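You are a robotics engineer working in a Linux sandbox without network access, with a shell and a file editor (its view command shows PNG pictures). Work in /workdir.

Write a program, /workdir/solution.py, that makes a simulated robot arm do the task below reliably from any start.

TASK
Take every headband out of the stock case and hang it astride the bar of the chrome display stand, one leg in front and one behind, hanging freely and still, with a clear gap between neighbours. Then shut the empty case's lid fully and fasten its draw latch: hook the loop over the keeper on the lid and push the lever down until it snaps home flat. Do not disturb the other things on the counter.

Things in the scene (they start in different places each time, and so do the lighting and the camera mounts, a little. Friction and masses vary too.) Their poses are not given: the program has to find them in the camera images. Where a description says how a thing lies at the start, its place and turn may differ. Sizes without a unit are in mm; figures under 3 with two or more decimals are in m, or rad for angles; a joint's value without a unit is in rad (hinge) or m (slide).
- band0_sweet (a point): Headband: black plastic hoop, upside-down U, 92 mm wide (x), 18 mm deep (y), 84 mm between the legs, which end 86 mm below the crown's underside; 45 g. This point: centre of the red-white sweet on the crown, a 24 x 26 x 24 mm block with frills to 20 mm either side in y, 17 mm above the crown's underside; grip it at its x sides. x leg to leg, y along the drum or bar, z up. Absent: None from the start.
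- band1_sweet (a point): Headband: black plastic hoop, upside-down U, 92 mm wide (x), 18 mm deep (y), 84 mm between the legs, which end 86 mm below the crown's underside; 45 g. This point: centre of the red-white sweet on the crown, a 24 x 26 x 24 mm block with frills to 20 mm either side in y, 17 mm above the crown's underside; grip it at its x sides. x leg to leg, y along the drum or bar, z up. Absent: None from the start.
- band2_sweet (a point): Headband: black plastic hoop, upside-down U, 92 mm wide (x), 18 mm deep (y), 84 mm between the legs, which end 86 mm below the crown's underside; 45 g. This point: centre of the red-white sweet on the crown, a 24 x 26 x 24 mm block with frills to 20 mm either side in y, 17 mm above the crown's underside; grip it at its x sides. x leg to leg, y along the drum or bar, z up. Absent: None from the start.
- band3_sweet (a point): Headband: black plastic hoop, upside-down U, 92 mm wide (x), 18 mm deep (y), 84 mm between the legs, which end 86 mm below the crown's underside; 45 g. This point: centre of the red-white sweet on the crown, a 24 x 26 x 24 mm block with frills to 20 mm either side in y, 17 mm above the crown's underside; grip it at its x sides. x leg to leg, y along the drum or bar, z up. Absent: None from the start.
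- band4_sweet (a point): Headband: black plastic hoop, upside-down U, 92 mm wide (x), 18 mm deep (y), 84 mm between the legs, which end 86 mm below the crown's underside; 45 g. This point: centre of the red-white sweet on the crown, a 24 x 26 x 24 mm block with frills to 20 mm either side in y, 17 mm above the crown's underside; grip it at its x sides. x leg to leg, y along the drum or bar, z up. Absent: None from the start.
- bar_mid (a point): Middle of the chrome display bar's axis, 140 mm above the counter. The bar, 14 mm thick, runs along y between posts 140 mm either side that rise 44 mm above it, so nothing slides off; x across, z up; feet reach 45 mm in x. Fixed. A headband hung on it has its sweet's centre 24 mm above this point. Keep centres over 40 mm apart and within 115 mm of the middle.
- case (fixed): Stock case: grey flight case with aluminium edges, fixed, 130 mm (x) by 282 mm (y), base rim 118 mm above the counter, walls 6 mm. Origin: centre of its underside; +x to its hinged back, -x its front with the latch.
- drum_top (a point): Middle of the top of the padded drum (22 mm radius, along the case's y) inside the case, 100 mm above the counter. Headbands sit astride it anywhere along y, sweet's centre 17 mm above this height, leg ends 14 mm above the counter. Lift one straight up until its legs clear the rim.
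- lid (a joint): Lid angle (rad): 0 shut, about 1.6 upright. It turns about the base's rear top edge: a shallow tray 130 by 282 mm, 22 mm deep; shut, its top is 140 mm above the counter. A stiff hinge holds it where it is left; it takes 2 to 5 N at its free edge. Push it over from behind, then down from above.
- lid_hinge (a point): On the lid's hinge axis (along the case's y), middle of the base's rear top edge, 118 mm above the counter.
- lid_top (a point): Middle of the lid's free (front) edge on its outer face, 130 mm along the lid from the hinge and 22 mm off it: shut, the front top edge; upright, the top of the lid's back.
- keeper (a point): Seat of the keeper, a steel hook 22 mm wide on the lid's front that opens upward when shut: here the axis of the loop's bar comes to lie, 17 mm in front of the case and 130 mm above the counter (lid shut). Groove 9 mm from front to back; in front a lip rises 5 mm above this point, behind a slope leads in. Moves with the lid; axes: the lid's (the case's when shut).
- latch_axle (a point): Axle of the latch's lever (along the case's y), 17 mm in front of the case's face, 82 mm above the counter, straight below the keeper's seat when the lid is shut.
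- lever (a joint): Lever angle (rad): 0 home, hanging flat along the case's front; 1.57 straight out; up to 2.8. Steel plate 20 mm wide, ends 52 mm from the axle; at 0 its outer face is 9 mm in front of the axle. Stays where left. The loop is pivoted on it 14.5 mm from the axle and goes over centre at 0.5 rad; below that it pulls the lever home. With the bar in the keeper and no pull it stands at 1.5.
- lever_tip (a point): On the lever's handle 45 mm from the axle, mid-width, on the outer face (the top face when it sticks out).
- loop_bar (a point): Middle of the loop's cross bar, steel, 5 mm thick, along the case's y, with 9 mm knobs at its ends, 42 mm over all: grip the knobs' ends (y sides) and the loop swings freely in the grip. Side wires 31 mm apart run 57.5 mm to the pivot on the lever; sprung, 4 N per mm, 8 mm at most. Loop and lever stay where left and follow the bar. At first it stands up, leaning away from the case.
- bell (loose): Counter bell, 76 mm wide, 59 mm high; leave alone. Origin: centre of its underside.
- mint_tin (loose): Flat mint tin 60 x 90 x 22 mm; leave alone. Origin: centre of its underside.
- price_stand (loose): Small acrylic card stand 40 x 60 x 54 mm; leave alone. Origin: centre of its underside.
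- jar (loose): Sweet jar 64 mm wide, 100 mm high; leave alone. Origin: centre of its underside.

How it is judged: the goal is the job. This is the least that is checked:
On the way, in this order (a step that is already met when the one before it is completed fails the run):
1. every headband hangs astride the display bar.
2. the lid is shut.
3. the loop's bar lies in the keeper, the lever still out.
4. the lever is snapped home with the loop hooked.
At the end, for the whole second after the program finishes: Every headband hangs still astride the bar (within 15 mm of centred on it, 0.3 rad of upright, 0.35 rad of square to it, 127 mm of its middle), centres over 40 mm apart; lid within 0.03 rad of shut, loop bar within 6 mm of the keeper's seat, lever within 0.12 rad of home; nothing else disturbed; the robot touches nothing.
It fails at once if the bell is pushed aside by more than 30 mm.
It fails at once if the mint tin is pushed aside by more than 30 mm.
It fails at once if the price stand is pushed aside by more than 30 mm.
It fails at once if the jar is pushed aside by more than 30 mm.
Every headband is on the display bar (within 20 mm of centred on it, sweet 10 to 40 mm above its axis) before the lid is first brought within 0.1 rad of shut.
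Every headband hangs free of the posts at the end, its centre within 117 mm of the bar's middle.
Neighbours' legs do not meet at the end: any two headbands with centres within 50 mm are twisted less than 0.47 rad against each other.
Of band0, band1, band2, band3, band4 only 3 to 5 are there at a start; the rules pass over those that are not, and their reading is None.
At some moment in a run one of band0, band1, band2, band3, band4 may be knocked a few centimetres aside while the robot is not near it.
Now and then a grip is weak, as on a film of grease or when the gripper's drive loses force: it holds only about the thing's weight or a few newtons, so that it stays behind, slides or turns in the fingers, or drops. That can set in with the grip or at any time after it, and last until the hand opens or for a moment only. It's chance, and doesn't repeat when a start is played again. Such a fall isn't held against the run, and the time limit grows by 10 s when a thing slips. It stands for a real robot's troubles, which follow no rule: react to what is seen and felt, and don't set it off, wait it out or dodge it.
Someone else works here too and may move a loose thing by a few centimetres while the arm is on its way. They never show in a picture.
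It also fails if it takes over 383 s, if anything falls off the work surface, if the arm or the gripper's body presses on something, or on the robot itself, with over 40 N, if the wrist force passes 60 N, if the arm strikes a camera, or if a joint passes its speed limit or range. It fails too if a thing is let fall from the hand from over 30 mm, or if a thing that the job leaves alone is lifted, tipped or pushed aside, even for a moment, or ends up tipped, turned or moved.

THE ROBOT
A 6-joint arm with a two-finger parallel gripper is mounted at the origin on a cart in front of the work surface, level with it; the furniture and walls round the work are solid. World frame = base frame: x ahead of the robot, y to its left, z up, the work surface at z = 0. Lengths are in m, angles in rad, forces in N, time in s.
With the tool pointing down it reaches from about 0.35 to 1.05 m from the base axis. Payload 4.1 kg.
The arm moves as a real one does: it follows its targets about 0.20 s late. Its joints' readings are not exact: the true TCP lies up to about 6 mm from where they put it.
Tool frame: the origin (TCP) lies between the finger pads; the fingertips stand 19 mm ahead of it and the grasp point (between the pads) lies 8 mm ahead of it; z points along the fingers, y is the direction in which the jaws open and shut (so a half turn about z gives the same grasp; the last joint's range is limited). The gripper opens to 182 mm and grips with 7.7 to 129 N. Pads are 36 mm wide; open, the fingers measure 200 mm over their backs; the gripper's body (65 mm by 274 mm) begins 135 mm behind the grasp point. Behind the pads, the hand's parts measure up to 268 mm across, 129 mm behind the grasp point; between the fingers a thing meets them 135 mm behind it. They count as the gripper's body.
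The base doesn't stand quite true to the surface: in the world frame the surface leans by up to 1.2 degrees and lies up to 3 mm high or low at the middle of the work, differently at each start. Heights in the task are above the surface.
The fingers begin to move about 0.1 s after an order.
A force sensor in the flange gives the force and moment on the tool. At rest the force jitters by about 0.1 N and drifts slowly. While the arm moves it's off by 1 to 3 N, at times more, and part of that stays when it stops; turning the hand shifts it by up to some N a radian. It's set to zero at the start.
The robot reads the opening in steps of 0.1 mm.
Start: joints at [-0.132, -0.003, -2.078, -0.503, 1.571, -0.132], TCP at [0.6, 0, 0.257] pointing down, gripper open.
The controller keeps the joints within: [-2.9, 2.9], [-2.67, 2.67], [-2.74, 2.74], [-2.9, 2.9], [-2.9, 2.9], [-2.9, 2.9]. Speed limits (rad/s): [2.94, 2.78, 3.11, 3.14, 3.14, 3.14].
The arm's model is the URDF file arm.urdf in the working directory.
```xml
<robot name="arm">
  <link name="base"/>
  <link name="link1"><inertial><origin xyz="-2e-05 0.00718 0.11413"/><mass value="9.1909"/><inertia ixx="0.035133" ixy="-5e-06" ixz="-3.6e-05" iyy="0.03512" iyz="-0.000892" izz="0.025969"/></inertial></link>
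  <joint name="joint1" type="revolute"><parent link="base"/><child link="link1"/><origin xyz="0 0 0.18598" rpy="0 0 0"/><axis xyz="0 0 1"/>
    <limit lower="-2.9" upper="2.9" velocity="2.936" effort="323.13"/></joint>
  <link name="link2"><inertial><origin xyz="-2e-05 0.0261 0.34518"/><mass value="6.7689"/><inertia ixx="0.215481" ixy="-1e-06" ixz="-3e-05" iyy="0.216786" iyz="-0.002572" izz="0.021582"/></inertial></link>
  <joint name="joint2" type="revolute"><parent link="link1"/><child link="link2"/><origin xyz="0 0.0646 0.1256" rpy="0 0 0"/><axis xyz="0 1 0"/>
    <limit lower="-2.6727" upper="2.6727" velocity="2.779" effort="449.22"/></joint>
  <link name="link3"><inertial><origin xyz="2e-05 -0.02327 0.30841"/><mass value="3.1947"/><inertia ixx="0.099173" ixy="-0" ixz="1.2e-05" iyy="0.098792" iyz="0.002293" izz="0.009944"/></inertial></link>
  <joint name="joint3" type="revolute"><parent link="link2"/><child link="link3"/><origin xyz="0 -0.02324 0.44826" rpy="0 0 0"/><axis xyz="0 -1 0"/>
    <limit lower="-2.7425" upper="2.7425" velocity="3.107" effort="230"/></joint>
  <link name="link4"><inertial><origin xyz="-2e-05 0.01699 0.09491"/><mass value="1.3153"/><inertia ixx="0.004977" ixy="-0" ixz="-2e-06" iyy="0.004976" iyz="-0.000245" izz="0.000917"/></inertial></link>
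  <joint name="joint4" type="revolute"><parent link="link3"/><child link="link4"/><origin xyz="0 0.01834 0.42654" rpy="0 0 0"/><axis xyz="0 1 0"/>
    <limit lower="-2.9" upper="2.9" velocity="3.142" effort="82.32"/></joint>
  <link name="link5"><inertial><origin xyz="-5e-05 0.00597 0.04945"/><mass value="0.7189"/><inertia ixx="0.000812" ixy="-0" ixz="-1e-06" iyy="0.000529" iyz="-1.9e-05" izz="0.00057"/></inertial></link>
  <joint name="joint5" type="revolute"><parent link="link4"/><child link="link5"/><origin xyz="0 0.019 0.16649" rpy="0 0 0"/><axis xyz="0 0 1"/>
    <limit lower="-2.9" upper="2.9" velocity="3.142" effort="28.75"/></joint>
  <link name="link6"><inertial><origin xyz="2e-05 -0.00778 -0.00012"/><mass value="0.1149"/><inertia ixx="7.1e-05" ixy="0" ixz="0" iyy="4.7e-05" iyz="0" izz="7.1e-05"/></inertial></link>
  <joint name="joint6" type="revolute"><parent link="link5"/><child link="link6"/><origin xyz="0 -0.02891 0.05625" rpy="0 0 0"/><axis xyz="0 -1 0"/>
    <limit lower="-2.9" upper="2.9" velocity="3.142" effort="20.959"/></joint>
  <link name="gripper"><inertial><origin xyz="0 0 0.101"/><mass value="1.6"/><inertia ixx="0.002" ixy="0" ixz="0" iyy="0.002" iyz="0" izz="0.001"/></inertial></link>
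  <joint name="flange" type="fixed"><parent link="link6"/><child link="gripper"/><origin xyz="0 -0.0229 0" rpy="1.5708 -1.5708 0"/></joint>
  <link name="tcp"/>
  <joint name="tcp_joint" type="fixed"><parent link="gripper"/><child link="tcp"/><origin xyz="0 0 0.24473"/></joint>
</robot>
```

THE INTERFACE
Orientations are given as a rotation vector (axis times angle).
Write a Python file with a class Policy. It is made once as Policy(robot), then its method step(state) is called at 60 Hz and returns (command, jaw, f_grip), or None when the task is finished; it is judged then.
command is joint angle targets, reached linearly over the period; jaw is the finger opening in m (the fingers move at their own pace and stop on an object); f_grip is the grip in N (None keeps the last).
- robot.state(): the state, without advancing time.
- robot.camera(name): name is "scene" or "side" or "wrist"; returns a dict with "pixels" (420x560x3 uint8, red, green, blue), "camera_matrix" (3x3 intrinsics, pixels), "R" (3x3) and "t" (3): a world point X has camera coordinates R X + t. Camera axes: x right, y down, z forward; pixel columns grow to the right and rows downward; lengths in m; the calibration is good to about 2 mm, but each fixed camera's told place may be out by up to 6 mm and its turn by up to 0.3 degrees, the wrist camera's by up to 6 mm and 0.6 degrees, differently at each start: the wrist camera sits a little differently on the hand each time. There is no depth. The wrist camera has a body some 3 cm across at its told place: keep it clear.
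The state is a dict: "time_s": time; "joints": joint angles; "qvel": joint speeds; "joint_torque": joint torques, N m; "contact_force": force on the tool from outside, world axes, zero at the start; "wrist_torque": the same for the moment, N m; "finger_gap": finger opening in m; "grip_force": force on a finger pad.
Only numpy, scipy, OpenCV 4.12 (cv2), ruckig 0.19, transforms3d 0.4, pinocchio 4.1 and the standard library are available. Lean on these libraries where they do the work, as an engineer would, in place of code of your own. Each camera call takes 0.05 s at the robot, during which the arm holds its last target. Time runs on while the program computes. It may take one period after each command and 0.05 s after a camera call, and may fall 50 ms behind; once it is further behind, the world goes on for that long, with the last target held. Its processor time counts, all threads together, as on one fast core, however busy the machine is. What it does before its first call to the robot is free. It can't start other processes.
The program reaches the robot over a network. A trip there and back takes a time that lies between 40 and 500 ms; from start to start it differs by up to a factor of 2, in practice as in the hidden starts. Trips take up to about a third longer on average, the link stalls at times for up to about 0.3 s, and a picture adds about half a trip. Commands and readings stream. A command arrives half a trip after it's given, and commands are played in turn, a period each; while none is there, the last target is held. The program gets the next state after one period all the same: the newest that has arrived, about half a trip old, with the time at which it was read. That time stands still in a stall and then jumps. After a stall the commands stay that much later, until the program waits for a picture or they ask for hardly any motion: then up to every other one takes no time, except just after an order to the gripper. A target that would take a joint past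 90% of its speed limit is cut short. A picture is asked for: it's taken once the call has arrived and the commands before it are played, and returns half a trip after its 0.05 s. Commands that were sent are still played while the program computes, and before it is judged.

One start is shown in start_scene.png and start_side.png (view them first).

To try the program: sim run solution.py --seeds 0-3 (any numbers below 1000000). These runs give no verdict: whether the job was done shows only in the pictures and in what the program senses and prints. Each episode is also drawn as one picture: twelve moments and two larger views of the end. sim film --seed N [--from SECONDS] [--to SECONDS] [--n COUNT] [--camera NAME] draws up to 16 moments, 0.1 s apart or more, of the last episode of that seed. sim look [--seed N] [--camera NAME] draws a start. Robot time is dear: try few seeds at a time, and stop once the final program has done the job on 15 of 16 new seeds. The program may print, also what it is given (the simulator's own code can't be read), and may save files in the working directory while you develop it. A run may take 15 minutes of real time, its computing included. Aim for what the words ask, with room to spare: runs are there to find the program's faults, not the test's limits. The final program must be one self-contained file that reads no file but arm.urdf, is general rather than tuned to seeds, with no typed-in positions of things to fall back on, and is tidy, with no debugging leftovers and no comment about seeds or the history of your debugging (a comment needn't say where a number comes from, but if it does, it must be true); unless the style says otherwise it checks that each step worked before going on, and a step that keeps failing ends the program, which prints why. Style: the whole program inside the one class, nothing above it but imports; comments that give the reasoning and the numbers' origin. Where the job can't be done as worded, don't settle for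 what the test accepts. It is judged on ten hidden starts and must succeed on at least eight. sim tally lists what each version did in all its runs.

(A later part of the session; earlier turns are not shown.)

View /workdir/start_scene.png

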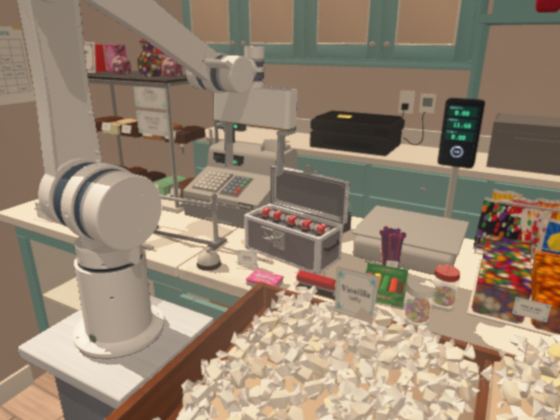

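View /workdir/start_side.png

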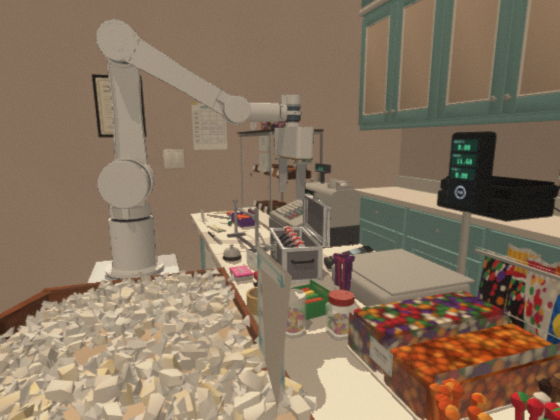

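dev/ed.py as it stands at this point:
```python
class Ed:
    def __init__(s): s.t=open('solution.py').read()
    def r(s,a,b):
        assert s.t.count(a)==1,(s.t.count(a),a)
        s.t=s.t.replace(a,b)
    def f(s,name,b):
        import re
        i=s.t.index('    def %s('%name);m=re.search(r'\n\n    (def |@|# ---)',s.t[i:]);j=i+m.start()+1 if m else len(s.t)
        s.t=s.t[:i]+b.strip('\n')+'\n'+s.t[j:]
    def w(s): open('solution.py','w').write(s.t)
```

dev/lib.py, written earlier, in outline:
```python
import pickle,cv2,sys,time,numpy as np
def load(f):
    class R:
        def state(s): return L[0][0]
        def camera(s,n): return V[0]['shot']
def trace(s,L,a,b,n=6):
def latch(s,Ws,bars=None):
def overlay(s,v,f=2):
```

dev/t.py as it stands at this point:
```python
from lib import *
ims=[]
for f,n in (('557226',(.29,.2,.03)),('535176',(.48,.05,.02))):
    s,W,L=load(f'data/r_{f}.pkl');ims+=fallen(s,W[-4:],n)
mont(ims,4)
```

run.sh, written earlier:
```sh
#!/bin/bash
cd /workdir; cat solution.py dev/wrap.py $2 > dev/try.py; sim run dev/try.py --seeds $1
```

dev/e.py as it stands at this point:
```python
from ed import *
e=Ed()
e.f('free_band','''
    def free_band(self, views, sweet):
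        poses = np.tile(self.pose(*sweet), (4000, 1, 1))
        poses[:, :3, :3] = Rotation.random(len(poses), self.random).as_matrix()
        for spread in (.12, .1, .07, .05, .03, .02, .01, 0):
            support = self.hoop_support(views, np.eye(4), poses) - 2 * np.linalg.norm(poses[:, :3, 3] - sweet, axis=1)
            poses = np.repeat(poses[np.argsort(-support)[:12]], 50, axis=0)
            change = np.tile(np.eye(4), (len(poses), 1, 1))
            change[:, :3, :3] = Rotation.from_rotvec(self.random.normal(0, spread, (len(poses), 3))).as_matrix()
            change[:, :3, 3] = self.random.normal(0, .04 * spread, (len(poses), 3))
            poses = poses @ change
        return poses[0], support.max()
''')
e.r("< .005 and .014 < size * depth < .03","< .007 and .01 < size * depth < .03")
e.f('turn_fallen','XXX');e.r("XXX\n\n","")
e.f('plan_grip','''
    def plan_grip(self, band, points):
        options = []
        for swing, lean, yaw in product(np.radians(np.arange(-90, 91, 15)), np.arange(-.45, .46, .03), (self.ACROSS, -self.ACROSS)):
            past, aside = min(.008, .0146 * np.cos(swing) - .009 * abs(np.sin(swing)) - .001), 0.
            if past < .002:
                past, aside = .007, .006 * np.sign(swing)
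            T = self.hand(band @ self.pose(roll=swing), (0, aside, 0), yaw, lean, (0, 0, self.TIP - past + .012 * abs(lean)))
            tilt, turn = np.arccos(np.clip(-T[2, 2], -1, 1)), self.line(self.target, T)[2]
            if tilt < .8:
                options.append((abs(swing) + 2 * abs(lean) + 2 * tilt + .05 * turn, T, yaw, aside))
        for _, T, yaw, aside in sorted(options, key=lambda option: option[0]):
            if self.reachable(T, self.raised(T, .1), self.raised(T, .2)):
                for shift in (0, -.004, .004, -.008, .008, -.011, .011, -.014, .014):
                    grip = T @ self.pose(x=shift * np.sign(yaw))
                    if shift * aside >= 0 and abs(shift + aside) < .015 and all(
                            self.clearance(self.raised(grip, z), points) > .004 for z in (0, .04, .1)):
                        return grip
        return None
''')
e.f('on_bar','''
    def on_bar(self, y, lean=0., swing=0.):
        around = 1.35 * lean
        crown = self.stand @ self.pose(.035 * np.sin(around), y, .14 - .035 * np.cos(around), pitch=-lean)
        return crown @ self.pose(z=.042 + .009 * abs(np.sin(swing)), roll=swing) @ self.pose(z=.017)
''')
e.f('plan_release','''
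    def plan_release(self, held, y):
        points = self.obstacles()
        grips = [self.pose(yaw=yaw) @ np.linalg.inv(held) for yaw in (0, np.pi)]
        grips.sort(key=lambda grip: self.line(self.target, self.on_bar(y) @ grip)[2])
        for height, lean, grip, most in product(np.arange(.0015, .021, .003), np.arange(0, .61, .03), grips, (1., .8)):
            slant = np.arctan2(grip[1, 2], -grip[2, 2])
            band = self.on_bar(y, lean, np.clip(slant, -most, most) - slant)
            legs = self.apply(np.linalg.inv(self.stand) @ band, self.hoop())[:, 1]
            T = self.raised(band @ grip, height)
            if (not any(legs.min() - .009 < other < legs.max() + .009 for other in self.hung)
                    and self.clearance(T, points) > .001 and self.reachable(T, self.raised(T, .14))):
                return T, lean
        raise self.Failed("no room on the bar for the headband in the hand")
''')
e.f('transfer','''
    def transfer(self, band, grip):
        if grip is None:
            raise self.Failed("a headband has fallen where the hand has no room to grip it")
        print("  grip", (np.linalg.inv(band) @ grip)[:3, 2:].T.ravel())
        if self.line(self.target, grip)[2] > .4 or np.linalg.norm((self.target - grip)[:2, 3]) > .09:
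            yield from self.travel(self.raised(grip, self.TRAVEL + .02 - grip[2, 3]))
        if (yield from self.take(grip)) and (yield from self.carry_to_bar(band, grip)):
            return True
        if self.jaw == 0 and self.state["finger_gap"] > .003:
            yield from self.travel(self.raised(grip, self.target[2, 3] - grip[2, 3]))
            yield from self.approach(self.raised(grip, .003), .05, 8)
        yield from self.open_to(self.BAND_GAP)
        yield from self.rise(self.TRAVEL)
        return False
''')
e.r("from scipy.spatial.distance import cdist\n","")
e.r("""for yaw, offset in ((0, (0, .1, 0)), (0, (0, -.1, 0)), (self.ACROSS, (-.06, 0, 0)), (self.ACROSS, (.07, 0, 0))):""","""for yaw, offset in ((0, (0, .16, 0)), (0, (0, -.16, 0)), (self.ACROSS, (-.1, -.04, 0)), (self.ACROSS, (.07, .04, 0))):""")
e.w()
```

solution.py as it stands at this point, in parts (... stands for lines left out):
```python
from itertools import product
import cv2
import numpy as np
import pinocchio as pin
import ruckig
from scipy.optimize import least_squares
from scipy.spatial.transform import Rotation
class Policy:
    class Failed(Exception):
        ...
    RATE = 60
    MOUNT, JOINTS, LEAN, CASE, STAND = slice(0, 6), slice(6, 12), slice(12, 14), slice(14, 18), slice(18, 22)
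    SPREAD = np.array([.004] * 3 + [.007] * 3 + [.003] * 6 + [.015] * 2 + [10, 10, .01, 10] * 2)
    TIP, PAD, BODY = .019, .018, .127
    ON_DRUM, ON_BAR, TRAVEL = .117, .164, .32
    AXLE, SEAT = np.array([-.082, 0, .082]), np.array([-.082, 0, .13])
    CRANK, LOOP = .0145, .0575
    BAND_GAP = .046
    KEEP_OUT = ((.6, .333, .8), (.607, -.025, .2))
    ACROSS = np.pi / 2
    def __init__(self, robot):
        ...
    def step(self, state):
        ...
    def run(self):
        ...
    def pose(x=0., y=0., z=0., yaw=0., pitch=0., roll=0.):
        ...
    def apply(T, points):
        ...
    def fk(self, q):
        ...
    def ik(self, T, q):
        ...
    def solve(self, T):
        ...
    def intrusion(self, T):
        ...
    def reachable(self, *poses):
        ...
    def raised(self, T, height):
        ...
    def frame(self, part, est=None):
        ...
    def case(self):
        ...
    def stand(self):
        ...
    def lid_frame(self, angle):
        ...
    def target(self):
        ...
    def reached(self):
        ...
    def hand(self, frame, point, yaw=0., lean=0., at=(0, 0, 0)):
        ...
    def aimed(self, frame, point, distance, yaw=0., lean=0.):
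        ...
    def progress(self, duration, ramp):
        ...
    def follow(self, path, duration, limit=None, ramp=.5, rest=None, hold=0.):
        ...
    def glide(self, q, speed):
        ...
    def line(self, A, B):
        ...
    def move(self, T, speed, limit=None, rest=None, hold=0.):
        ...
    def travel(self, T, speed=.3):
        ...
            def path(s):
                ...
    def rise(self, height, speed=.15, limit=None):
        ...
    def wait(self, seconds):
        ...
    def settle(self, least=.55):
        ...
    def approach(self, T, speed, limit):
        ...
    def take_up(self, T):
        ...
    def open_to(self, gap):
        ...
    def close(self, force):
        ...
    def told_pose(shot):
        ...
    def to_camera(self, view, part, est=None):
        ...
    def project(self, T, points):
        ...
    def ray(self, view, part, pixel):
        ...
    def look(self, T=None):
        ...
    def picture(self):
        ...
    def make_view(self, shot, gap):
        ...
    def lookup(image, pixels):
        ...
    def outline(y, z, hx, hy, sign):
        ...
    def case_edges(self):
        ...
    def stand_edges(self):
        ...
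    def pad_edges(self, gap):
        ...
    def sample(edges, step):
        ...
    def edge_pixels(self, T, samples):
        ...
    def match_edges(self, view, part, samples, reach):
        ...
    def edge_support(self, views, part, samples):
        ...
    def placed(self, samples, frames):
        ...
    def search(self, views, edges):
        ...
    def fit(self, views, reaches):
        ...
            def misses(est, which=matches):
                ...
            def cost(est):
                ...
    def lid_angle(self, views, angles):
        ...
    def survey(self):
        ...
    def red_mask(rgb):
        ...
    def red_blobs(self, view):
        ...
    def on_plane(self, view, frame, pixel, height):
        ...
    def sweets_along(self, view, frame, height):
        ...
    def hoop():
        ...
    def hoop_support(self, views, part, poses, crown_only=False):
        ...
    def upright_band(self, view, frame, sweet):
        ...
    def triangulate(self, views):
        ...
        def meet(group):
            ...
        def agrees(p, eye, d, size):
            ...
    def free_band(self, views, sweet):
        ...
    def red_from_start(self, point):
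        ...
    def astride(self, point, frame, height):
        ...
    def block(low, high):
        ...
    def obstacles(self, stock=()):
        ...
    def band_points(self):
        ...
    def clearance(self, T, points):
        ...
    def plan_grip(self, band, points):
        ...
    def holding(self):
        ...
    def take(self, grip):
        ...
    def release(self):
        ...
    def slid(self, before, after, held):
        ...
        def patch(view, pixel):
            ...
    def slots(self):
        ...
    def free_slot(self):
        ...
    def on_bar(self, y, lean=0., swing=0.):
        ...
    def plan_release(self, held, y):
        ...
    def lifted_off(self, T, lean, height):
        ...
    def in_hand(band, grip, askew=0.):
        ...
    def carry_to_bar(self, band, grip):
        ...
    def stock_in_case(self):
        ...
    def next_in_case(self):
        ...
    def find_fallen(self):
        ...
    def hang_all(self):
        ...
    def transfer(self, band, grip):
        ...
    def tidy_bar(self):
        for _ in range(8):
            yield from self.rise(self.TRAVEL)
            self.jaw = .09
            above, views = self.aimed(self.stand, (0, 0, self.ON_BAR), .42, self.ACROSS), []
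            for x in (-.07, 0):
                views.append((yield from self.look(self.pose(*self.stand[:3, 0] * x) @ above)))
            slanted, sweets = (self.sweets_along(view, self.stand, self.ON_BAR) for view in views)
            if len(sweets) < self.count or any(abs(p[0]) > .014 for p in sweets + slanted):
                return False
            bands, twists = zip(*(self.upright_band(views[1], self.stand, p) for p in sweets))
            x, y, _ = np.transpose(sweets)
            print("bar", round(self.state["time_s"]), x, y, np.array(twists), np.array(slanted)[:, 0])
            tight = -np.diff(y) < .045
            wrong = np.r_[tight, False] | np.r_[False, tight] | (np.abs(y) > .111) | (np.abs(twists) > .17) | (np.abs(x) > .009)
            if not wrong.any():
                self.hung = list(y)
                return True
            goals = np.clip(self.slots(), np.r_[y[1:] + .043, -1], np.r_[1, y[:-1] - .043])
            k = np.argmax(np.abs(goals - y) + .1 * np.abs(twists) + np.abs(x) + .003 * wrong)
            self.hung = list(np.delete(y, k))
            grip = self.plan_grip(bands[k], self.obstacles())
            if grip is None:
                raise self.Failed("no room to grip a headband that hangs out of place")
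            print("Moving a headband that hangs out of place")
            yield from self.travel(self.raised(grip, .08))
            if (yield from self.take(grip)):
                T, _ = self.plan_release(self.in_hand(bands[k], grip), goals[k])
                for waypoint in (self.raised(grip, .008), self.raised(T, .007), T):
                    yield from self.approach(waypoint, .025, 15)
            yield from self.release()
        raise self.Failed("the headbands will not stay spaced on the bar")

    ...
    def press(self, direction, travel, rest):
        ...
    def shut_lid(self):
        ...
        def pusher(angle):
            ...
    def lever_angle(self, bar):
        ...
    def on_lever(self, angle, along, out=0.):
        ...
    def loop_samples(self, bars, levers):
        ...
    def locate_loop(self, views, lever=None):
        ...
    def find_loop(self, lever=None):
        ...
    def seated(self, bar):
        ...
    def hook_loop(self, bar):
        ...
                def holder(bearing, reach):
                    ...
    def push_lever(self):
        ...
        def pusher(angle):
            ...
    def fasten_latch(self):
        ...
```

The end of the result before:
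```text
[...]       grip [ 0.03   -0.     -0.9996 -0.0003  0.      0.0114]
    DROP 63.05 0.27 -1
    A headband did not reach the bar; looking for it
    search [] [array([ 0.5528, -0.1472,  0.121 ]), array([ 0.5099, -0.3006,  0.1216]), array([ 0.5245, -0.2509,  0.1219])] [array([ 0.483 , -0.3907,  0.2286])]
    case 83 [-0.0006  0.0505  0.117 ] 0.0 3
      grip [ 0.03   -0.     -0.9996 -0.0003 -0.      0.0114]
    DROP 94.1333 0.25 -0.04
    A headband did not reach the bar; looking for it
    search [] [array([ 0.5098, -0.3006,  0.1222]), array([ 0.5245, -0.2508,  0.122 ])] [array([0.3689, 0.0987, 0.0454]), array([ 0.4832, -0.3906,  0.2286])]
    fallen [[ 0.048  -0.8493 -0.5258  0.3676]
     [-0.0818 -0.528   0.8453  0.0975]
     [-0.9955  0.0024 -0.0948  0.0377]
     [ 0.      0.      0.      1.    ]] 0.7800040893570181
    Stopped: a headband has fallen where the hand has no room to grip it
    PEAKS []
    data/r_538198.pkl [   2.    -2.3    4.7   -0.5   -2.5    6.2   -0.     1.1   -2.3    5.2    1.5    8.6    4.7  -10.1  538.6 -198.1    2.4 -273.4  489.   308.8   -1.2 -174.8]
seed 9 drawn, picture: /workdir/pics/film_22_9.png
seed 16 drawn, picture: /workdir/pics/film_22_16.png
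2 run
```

```bash
cd /workdir; cat > dev/e.py <<'E'
from ed import *
e=Ed()
e.f('carry_to_bar','''
    def lift_out(self, band, grip, gripped):
        held = self.in_hand(band, grip)
        loose, square = self.raised(grip, .012), self.raised(band @ np.linalg.inv(held), .045)
        yield from self.take_up(loose)
        if ((yield from self.move(loose, .04, 20)) and (yield from self.move(square, .07, 20))
                and self.holding() and (yield from self.rise(self.TRAVEL, limit=15))):
            view = self.picture()
            yield from self.wait(.05)
            print("  lifted", self.slid(gripped, view, held))
            if self.holding() and self.slid(gripped, view, held) < .0055:
                return True
        if self.state["finger_gap"] > .003:
            yield from self.move(square, .08, 8)
            yield from self.approach(loose, .03, 8)
        return False

    def swung_in_hand(self, view, held):
        swings = np.arange(-.9, .91, .03)
        support = np.max([self.hoop_support([view], self.MOUNT, np.array([held @ self.pose(pitch=b, roll=a) for a in swings]))
                          for b in np.arange(-.08, .09, .02)], axis=0)
        print("  in hand", round(self.state["time_s"]), self.state["finger_gap"], np.array([support[np.abs(swings) < .15].max(), support.max(), swings[support.argmax()]]))
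        return swings[support.argmax()] if support.max() > max(.55, support[np.abs(swings) < .15].max() + .2) else 0.

    def hang(self, band, grip, gripped):
        held = self.in_hand(band, grip, (self.state["finger_gap"] - .024) / .02)
        for _ in range(2):
            above = self.pose(*self.stand[:3, 1] * -.025) @ self.lifted_off(*self.plan_release(held, self.free_slot()), .145)
            way = self.apply(np.linalg.inv(self.case), np.linspace(self.target[:3, 3], above[:3, 3]))
            if np.any((way[:, 0] > .004) & (np.abs(way[:, 1]) < .17)) or self.line(self.target, above)[2] > 1.:
                yield from self.rise(self.TRAVEL + .08)
                yield from self.travel(self.raised(above, .08))
            view = yield from self.look(above)
            if not self.holding():
                return False
            sag = self.slid(gripped, view, held)
            held = held @ self.pose(roll=self.swung_in_hand(view, held))
            own = self.on_plane(view, self.stand, self.project(self.to_camera(view, self.MOUNT), held[:3, 3]), self.ON_BAR)
            for p in self.sweets_along(view, self.stand, self.ON_BAR):
                if self.hung and np.linalg.norm(p - own) > .025:
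                    self.hung[np.abs(np.subtract(self.hung, p[1])).argmin()] = p[1]
            slot = self.free_slot()
            T, lean = self.plan_release(held, slot)
            print("  release lean", lean, sag)
            yield from self.travel(self.lifted_off(T, lean, .135 + sag), .15)
            if (yield from self.move(self.lifted_off(T, lean, .015 + sag), .12, 10)):
                break
            yield from self.move(self.lifted_off(T, lean, .145), .1)
        else:
            raise self.Failed("the headband keeps meeting something on its way down to the bar")
        yield from self.approach(self.lifted_off(T, lean, sag), .02, 4)
        yield from self.release()
        if self.target[2, 2] > -.95:
            yield from self.rise(self.TRAVEL)
        view = yield from self.look(self.aimed(self.stand, (0, slot, self.ON_BAR), .39, self.ACROSS))
        near = [p for p in self.sweets_along(view, self.stand, self.ON_BAR)
                if np.abs(np.r_[self.hung, slot] - p[1]).argmin() == len(self.hung)]
        print("  hung", slot, near)
        self.hung += [p[1] for p in near[-1:]]
        return bool(near)
''')
e.r("""        if (yield from self.take(grip)) and (yield from self.carry_to_bar(band, grip)):
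            return True
        if self.jaw == 0 and self.state["finger_gap"] > .003:
            yield from self.travel(self.raised(grip, self.target[2, 3] - grip[2, 3]))
            yield from self.approach(self.raised(grip, .003), .05, 8)
""","""        if (yield from self.take(grip)):
            gripped = self.picture()
            if (yield from self.lift_out(band, grip, gripped)) and (yield from self.hang(band, grip, gripped)):
                return True
""")
e.w()
E
python3 dev/e.py
cat > dev/flat.py <<'E'

_W=Policy
class Policy(_W):
    _done=False
    def hang(s,band,grip,gripped):
        if s._done: return (yield from super().hang(band,grip,gripped))
        s._done=True
        T=s.hand(s.pose(.52,.05,.103,roll=.45),(0,0,0),s.ACROSS,0,(0,0,.011))
        yield from s.travel(s.raised(T,.22));yield from s.approach(T,.1,8);yield from s.release();yield from s.rise(.32)
        return False
    def next_in_case(s):
        if s._done and s.hung: 
            s.count=1;yield from s.wait(3);v=s.picture();print([(p,s.upright_band(v,s.stand,p)[1]) for p in s.sweets_along(v,s.stand,.164)]);raise s.Failed('test over')
        return (yield from super().next_in_case())
E
dev/run.sh 16 dev/flat.py; dev/run.sh 6,9
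```

```text
seed 16: ran (198.4 s, 3.56 s of it while the program computed)
  peaks (forces smoothed over 0.04 s; joint_speed as a share of its limit): {'wrist_N': 5.79, 'joint_speed': 0.54}
  printed:
    [0.1175 0.1185 0.1189]
    3 headbands in the case, lid at 1.61 rad [5.3438 3.    ]
    case 26 [-0.0003  0.0539  0.117 ] -0.02 3
      grip [ 0.06   -0.     -0.9982 -0.0007 -0.      0.0117]
      lifted 0.0
    A headband did not reach the bar; looking for it
    search [] [array([ 0.5098, -0.3005,  0.122 ]), array([ 0.5243, -0.2508,  0.1221])] [array([ 0.4829, -0.3908,  0.2283])]
    fallen [[ 0.9834  0.0198  0.1805  0.462 ]
     [ 0.0163  0.9804 -0.1962 -0.4677]
     [-0.1808  0.1958  0.9638  0.1084]
     [ 0.      0.      0.      1.    ]] 0.4827729687118825
      grip [-0.     0.    -1.     0.     0.     0.011]
    A headband did not reach the bar; looking for it
    search [] [array([ 0.51  , -0.3004,  0.1218]), array([ 0.5245, -0.2509,  0.122 ])] [array([ 0.4827, -0.3909,  0.2282])]
    fallen [[-0.9756  0.0061  0.2196  0.4658]
     [-0.0435 -0.9851 -0.1661 -0.4657]
     [ 0.2153 -0.1716  0.9614  0.1112]
     [ 0.      0.      0.      1.    ]] 0.4778925245476992
      grip [-0.    -0.    -1.     0.     0.     0.011]
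    A headband did not reach the bar; looking for it
    search [] [array([ 0.51  , -0.3003,  0.1219]), array([ 0.5245, -0.251 ,  0.1215])] [array([ 0.4829, -0.391 ,  0.2277])]
    fallen [[-0.9849 -0.0128  0.1724  0.4616]
     [-0.0248 -0.9766 -0.2138 -0.4677]
     [ 0.1711 -0.2149  0.9615  0.1076]
     [ 0.      0.      0.      1.    ]] 0.488441447140516
      grip [-0.     0.    -1.     0.    -0.     0.011]
    A headband did not reach the bar; looking for it
    search [] [array([ 0.51  , -0.3004,  0.1222]), array([ 0.5244, -0.251 ,  0.1215])] [array([ 0.4824, -0.3911,  0.2275])]
    fallen [[-0.991  -0.074   0.1119  0.4574]
     [ 0.0535 -0.9829 -0.1763 -0.4682]
     [ 0.123  -0.1687  0.978   0.1097]
     [ 0.      0.      0.      1.    ]] 0.4789842394904727
      grip [-0.    -0.    -1.     0.     0.     0.011]
    A headband did not reach the bar; looking for it
    search [] [array([ 0.5099, -0.3005,  0.1219]), array([ 0.5244, -0.2508,  0.1223])] [array([ 0.4821, -0.3916,  0.227 ])]
    fallen [[-0.9831 -0.0084  0.1828  0.4623]
     [-0.0284 -0.9799 -0.1976 -0.468 ]
     [ 0.1808 -0.1994  0.9631  0.1066]
     [ 0.      0.      0.      1.    ]] 0.49001213508170993
      grip [-0.     0.    -1.     0.     0.     0.011]
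    A headband did not reach the bar; looking for it
    Stopped: the headbands could not all be hung
    PEAKS []
    data/r_538198.pkl [   2.    -2.4    4.7   -0.5   -2.5    6.1   -0.     1.1   -2.5    5.1    1.6    8.5    4.9   -9.8  538.5 -198.     2.3 -273.4  488.8  308.9   -1.2 -174.8]
seed 16 drawn, picture: /workdir/pics/film_23_16.png
1 run
seed 6: ran (254.18 s, 4.13 s of it while the program computed)
  peaks (forces smoothed over 0.04 s; joint_speed as a share of its limit): {'wrist_N': 10.71, 'joint_speed': 0.5}; upsets: ['band0 knocked at 20.5 s']
  printed:
    [0.1178 0.1177 0.1178 0.1185]
    4 headbands in the case, lid at 1.60 rad [5.4062 3.2738]
    case 28 [0.0011 0.0567 0.117 ] 0.0 4
      grip [ 0.06    0.     -0.9982 -0.0007  0.      0.0117]
      lifted 0.0
      in hand 41 0.024642 [ 0.8848  0.8848 -0.12  ]
      release lean 0.12 0.0
      hung 0.03999999999999995 [array([-0.0007,  0.0393,  0.164 ])]
    case 53 [ 0.0002 -0.0035  0.117 ] -0.02 3
      grip [ 0.2377  0.     -0.9713 -0.0033  0.      0.0135]
      lifted 0.002
      in hand 67 0.024975 [ 0.8648  0.8648 -0.12  ]
      release lean 0.0 0.002
      hung -0.008000000000000035 [array([-0.0033, -0.0081,  0.164 ])]
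    case 78 [ 0.0006 -0.0431  0.117 ] 0.04 2
      grip [ 0.2085 -0.     -0.978  -0.0028  0.008   0.0132]
      lifted 0.008
    A headband did not reach the bar; looking for it
    search [np.float64(-0.0078076484344754005), np.float64(0.04001592641192492)] [] []
    case 115 [ 0.0011 -0.043   0.117 ] 0.01 2
      grip [ 0.2377  0.     -0.9713 -0.0033  0.008   0.0135]
      lifted 0.002
      in hand 129 0.024975 [0.8846 0.8846 0.    ]
      release lean 0.0 0.002
      hung -0.05600000000000002 [array([-0.0042, -0.0568,  0.164 ])]
    case 140 [ 0.0018 -0.0715  0.117 ] 0.0 1
      grip [ 0.06    0.     -0.9982 -0.0007  0.      0.0117]
      lifted 0.0
      in hand 154 0.024753 [ 0.8955  0.8955 -0.09  ]
      release lean 0.0 0.0
      hung -0.104 [array([-0.0017, -0.1041,  0.164 ])]
    bar 166 [-0.0004 -0.0023 -0.0027 -0.0012] [ 0.0397 -0.0084 -0.0567 -0.1039] [-0.01 -0.01 -0.03 -0.02] [-0.0004 -0.0022 -0.0026 -0.0014]
    lid True True 0.14039903348706642
    loop 192 [-0.119   0.      0.1293] 0.29471858342488605 1.7012039110303472
      side -3.137947196793759e-05 0.041847
    loop 219 [-0.0833  0.      0.1303] 0.22706948386298287 1.465497223933545
    lever True -0.0006240443334648432
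    loop 246 [-0.0843  0.      0.129 ] 0.2270380655924479 1.3202139343788275
    bar 252 [-0.0004 -0.0023 -0.0027 -0.0012] [ 0.0397 -0.0084 -0.0569 -0.104 ] [ 0.   -0.02 -0.03 -0.02] [-0.0001 -0.0023 -0.0027 -0.0013]
    Done: headbands hung, lid shut, latch fastened
    PEAKS [(9.2, 83.3167, 'hang_all/transfer/take/close'), (10.8, 183.45, 'shut_lid/move/follow/glide'), (9.3, 199.3333, 'fasten_latch/hook_loop/follow/glide'), (13.5, 235.0583, 'fasten_latch/push_lever/move/follow')]
    data/r_540171.pkl [  -1.2    0.1    6.5    6.4    1.9    6.2   -0.     1.    -2.3    4.5    1.4    8.3   13.6    1.9  540.7 -171.8    1.5 -203.8  470.9  289.9    4.3 -200.9]
seed 9: ran (288.45 s, 3.47 s of it while the program computed)
  peaks (forces smoothed over 0.04 s; joint_speed as a share of its limit): {'wrist_N': 23.82, 'joint_speed': 0.53}; upsets: ['band3 knocked at 48.0 s']
  printed:
    [0.1191 0.1187 0.1177 0.1176]
    4 headbands in the case, lid at 1.59 rad [5.1875 3.5476]
    case 27 [-0.0003  0.056   0.117 ] 0.03 4
      grip [ 0.06   -0.     -0.9982 -0.0007  0.      0.0117]
      lifted 0.0
      in hand 41 0.024531 [ 0.8367  0.8367 -0.09  ]
      release lean 0.0 0.0
      hung 0.09 [array([0.0062, 0.1104, 0.164 ])]
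    case 52 [-0.0003  0.002   0.117 ] 0.02 3
      grip [ 0.2377 -0.     -0.9713 -0.0033  0.      0.0135]
      lifted 0.002
      in hand 67 0.024864 [ 0.8365  0.8365 -0.12  ]
      release lean 0.0 0.002
      hung 0.03 [array([-0.0031,  0.0297,  0.164 ])]
    case 78 [-0.001  -0.0495  0.117 ] 0.02 2
      grip [ 0.06    0.     -0.9982 -0.0007  0.      0.0117]
      lifted 0.0
      in hand 92 0.02442 [ 0.8091  0.8091 -0.09  ]
      release lean 0.0 0.0
      hung -0.03 [array([-0.0012, -0.0297,  0.164 ])]
    case 103 [-0.0011 -0.1073  0.117 ] -0.03 1
      grip [ 0.06    0.     -0.9982 -0.0007  0.      0.0117]
      lifted 0.0
      in hand 118 0.02442 [ 0.814  0.814 -0.06 ]
      release lean 0.0 0.0
      hung -0.09 [array([-0.0009, -0.0895,  0.164 ])]
    bar 131 [ 0.002  -0.002  -0.0012 -0.0007] [ 0.1118  0.0298 -0.03   -0.0905] [-0.25 -0.01 -0.01  0.  ] [ 0.0025 -0.0014 -0.0004  0.    ]
    Moving a headband that hangs out of place
    bar 149 [-0.0003 -0.002  -0.0014 -0.0007] [ 0.0896  0.0298 -0.03   -0.0903] [ 0.   -0.01 -0.02  0.  ] [ 0.0001 -0.0014 -0.0002 -0.0001]
    lid True True 0.14051813599150995
    loop 176 [-0.1245  0.      0.127 ] 0.3067864841885037 1.7359844442423715
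      side -0.00022538477349416317 0.041847
    loop 206 [-0.0838  0.      0.1308] 0.204605499903361 1.5039170227509877
    lever True -0.0004062392925441166
    loop 232 [-0.0848  0.      0.1343] 0.16714702712164986 1.7797751422674715
      side -0.0001200865206805405 0.041847
    loop 253 [-0.0848  0.      0.128 ] 0.18548667430877686 1.1961738916591416
    lever True -0.00041310841479756666
    loop 280 [-0.0828  0.      0.131 ] 0.1580303112665812 1.5449621186506892
    bar 286 [-0.0001 -0.0022 -0.0013 -0.0005] [ 0.0897  0.0299 -0.0301 -0.0903] [ 0.   -0.01 -0.02  0.  ] [ 0.0005 -0.0014 -0.0003 -0.0001]
    Done: headbands hung, lid shut, latch fastened
    PEAKS [(12.0, 166.5583, 'shut_lid/move/follow/glide'), (11.0, 183.0917, 'fasten_latch/hook_loop/follow/glide'), (15.0, 187.9083, 'fasten_latch/hook_loop/take_up/settle'), (18.7, 189.45, 'fasten_latch/hook_loop/take_up/settle'), (19.1, 193.0, 'fasten_latch/hook_loop/approach/move'), (12.5, 221.1833, 'fasten_latch/push_lever/move/follow'), (24.5, 240.825, 'fasten_latch/hook_loop/open_to'), (12.3, 268.5667, 'fasten_latch/push_lever/move/follow')]
    data/r_554204.pkl [  -1.3   -0.1    4.3    2.6   -2.5   -2.8   -0.     0.4   -2.9    4.1    0.4   10.     9.1   -7.1  555.  -204.4   -1.1   63.1  460.2  256.4   -3.   205.7]
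seed 6 drawn, picture: /workdir/pics/film_25_6.png
seed 9 drawn, picture: /workdir/pics/film_25_9.png
2 run
```

```bash
cd /workdir; cat > dev/t.py <<'E'
from lib import *
s,W,L=load('data/r_554204.pkl')
trace(s,L,182,196,25)
Ws=[w for w in W if w['who']=='find_loop'][:12]
bars=[s.locate_loop(Ws[i:i+4],0. if i==8 else None) for i in range(0,12,4)]
mont(latch(s,Ws,bars),4)
s,W,L=load('data/r_538198.pkl')
def bl(w):
    im=w['rgb'][:340].copy()
    for p,z,h in s.red_blobs(w): cv2.polylines(im,[h],True,(0,255,0))
    return im
ims=[bl(w) for w in W if w['who']=='find_fallen'][:5]
s,W,L=load('data/r_540171.pkl')
ims+=[bl(w) for w in W if 77<w['t']<100][:4]
mont(ims,3,'data/m2.png')
E
python3 dev/t.py
```

View /workdir/data/m.png

View /workdir/data/m2.png

```text
182.00 [-132.5    0.   137. ] [-132.2    0.5  136.7] [-0.8 -2.9  1.2] 41.8 12.0 fasten_latch/hook_loop/wait
182.37 [-129.4   -0.2  139.6] [-132.2    0.6  136.7] [-0.8 -2.9  1.3] 41.8 12.0 fasten_latch/hook_loop/follow/glide
182.82 [-122.3   -0.2  144.3] [-132.5    0.5  136.6] [-1.  -2.6  0.3] 41.8 12.0 fasten_latch/hook_loop/follow/glide
183.21 [-114.7   -0.2  147.9] [-127.1   -1.5  141.6] [-1.3  9.4 -2.5] 41.8 12.0 fasten_latch/hook_loop/follow/glide
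183.67 [-110.9   -0.2  149.3] [-119.    -1.7  145.6] [-1.2  8.5 -2.2] 41.8 12.0 fasten_latch/hook_loop/follow/glide
184.08 [-106.5   -0.2  150.7] [-114.6   -1.7  147.3] [-1.4  7.9 -2.2] 41.8 12.0 fasten_latch/hook_loop/follow/glide
184.50 [-98.3  -0.2 152.4] [-110.4   -1.8  148.6] [-1.4  8.1 -1.7] 41.8 12.0 fasten_latch/hook_loop/follow/glide
184.88 [-91.2  -0.2 153. ] [-103.    -1.9  150.2] [-2.   8.8 -1.6] 41.8 12.0 fasten_latch/hook_loop/follow/glide
185.31 [-90.9  -0.2 153. ] [-95.5  -1.9 150.9] [-2.   9.  -1.8] 41.8 12.0 fasten_latch/hook_loop/settle/wait
185.74 [-90.9  -0.2 153. ] [-94.5  -1.9 151. ] [-2.4  8.8 -1.9] 41.8 12.0 fasten_latch/hook_loop/settle
186.15 [-90.9  -0.2 153. ] [-94.5  -1.9 151. ] [-2.4  8.7 -1.9] 41.8 12.0 fasten_latch/hook_loop/settle
186.55 [-90.9  -0.2 153. ] [-94.5  -1.9 151. ] [-2.4  8.8 -2.2] 41.8 12.0 fasten_latch/hook_loop/settle
186.98 [-90.9  -0.2 151.5] [-94.5  -1.9 151. ] [-2.5  8.8 -2.1] 41.8 12.0 fasten_latch/hook_loop/take_up/move/follow/glide
187.41 [-90.9  -0.2 150.5] [-94.8  -1.8 149.8] [-2.   5.9  1.2] 41.8 12.0 fasten_latch/hook_loop/take_up/settle/wait
187.82 [-90.9  -0.2 150.5] [-94.5  -1.8 149. ] [-0.5 10.7 10.3] 41.8 12.0 fasten_latch/hook_loop/take_up/settle
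188.25 [-90.9  -0.2 150.5] [-94.5  -1.8 149. ] [-0.2 10.6 10.3] 41.8 12.0 fasten_latch/hook_loop/take_up/settle
188.63 [-90.9  -0.2 150.5] [-94.5  -1.8 148.9] [-0.3 10.6 10.3] 41.8 12.0 fasten_latch/hook_loop/take_up/settle
189.08 [-90.9  -0.2 149. ] [-94.5  -1.8 149. ] [-0.3 10.6 10.3] 41.8 12.0 fasten_latch/hook_loop/take_up/move/follow/glide
189.49 [-90.9  -0.2 148. ] [-93.6  -2.  148.5] [ 3.8 13.1  9.5] 41.8 12.0 fasten_latch/hook_loop/take_up/settle/wait
189.90 [-90.9  -0.2 148. ] [-92.8  -1.9 147.7] [ 4.6 11.3  5.9] 41.8 12.0 fasten_latch/hook_loop/take_up/settle
190.32 [-90.9  -0.2 148. ] [-92.8  -1.9 147.7] [ 4.5 11.5  6. ] 41.8 12.0 fasten_latch/hook_loop/take_up/settle
190.74 [-90.9  -0.2 148. ] [-92.8  -1.9 147.7] [ 4.6 11.6  6. ] 41.8 12.0 fasten_latch/hook_loop/take_up/settle
191.17 [-90.9  -0.2 147.8] [-92.8  -1.9 147.7] [ 4.7 11.7  5.9] 41.8 12.0 fasten_latch/hook_loop/approach/move/follow/glide
191.57 [-91.   -0.2 145.8] [-92.8  -1.9 147.7] [ 4.5 11.6  6. ] 41.8 12.0 fasten_latch/hook_loop/approach/move/follow/glide
191.99 [-91.   -0.2 143.7] [-92.4  -2.2 146.2] [ 1.8 14.3  2.2] 41.8 12.0 fasten_latch/hook_loop/approach/move/follow/glide
192.41 [-91.   -0.2 141.6] [-91.7  -2.7 144.8] [-1.  16.4  1.6] 41.8 12.0 fasten_latch/hook_loop/approach/move/follow/glide
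192.81 [-91.   -0.2 141. ] [-90.7  -3.3 143.7] [-1.5 18.8  1.1] 41.8 12.0 fasten_latch/hook_loop/approach/move/follow/glide
193.20 [-91.   -0.2 141. ] [-90.5  -3.2 142.7] [-1.  16.1  1.5] 41.8 12.0 fasten_latch/hook_loop/approach/move/follow/glide
193.66 [-91.   -0.2 141. ] [-90.5  -3.2 142.7] [-1.1 15.8  1.3] 41.8 12.0 fasten_latch/hook_loop/approach/settle
194.08 [-91.   -0.2 141. ] [-90.5  -3.2 142.7] [-1.2 15.9  1.4] 41.8 12.0 fasten_latch/hook_loop/approach/settle
194.49 [-91.   -0.2 141. ] [-90.5  -3.2 142.7] [-1.1 16.   1.4] 41.8 12.0 fasten_latch/hook_loop/approach/settle
194.92 [-91.   -0.2 141. ] [-90.3  -3.7 143. ] [ 0.   0.2 -0.3] 51.9 0.0 fasten_latch/hook_loop/open_to
195.33 [-91.4  -0.2 143.5] [-90.7  -0.8 141.5] [-0.1  0.5 -0.5] 60.1 0.0 fasten_latch/hook_loop/take_up/settle/wait
195.75 [-91.4  -0.2 143.5] [-91.1  -0.5 141.7] [-0.   0.5 -0.7] 60.1 0.0 fasten_latch/hook_loop/take_up/settle/wait
loop 196 [-0.1  0.   0.1] 0.3067864841885037 1.7359844442423715
loop 196 [-0.1  0.   0.1] 0.204605499903361 1.5039170227509877
loop 196 [-0.1  0.   0.1] 0.16714702712164986 1.7797751422674715
```

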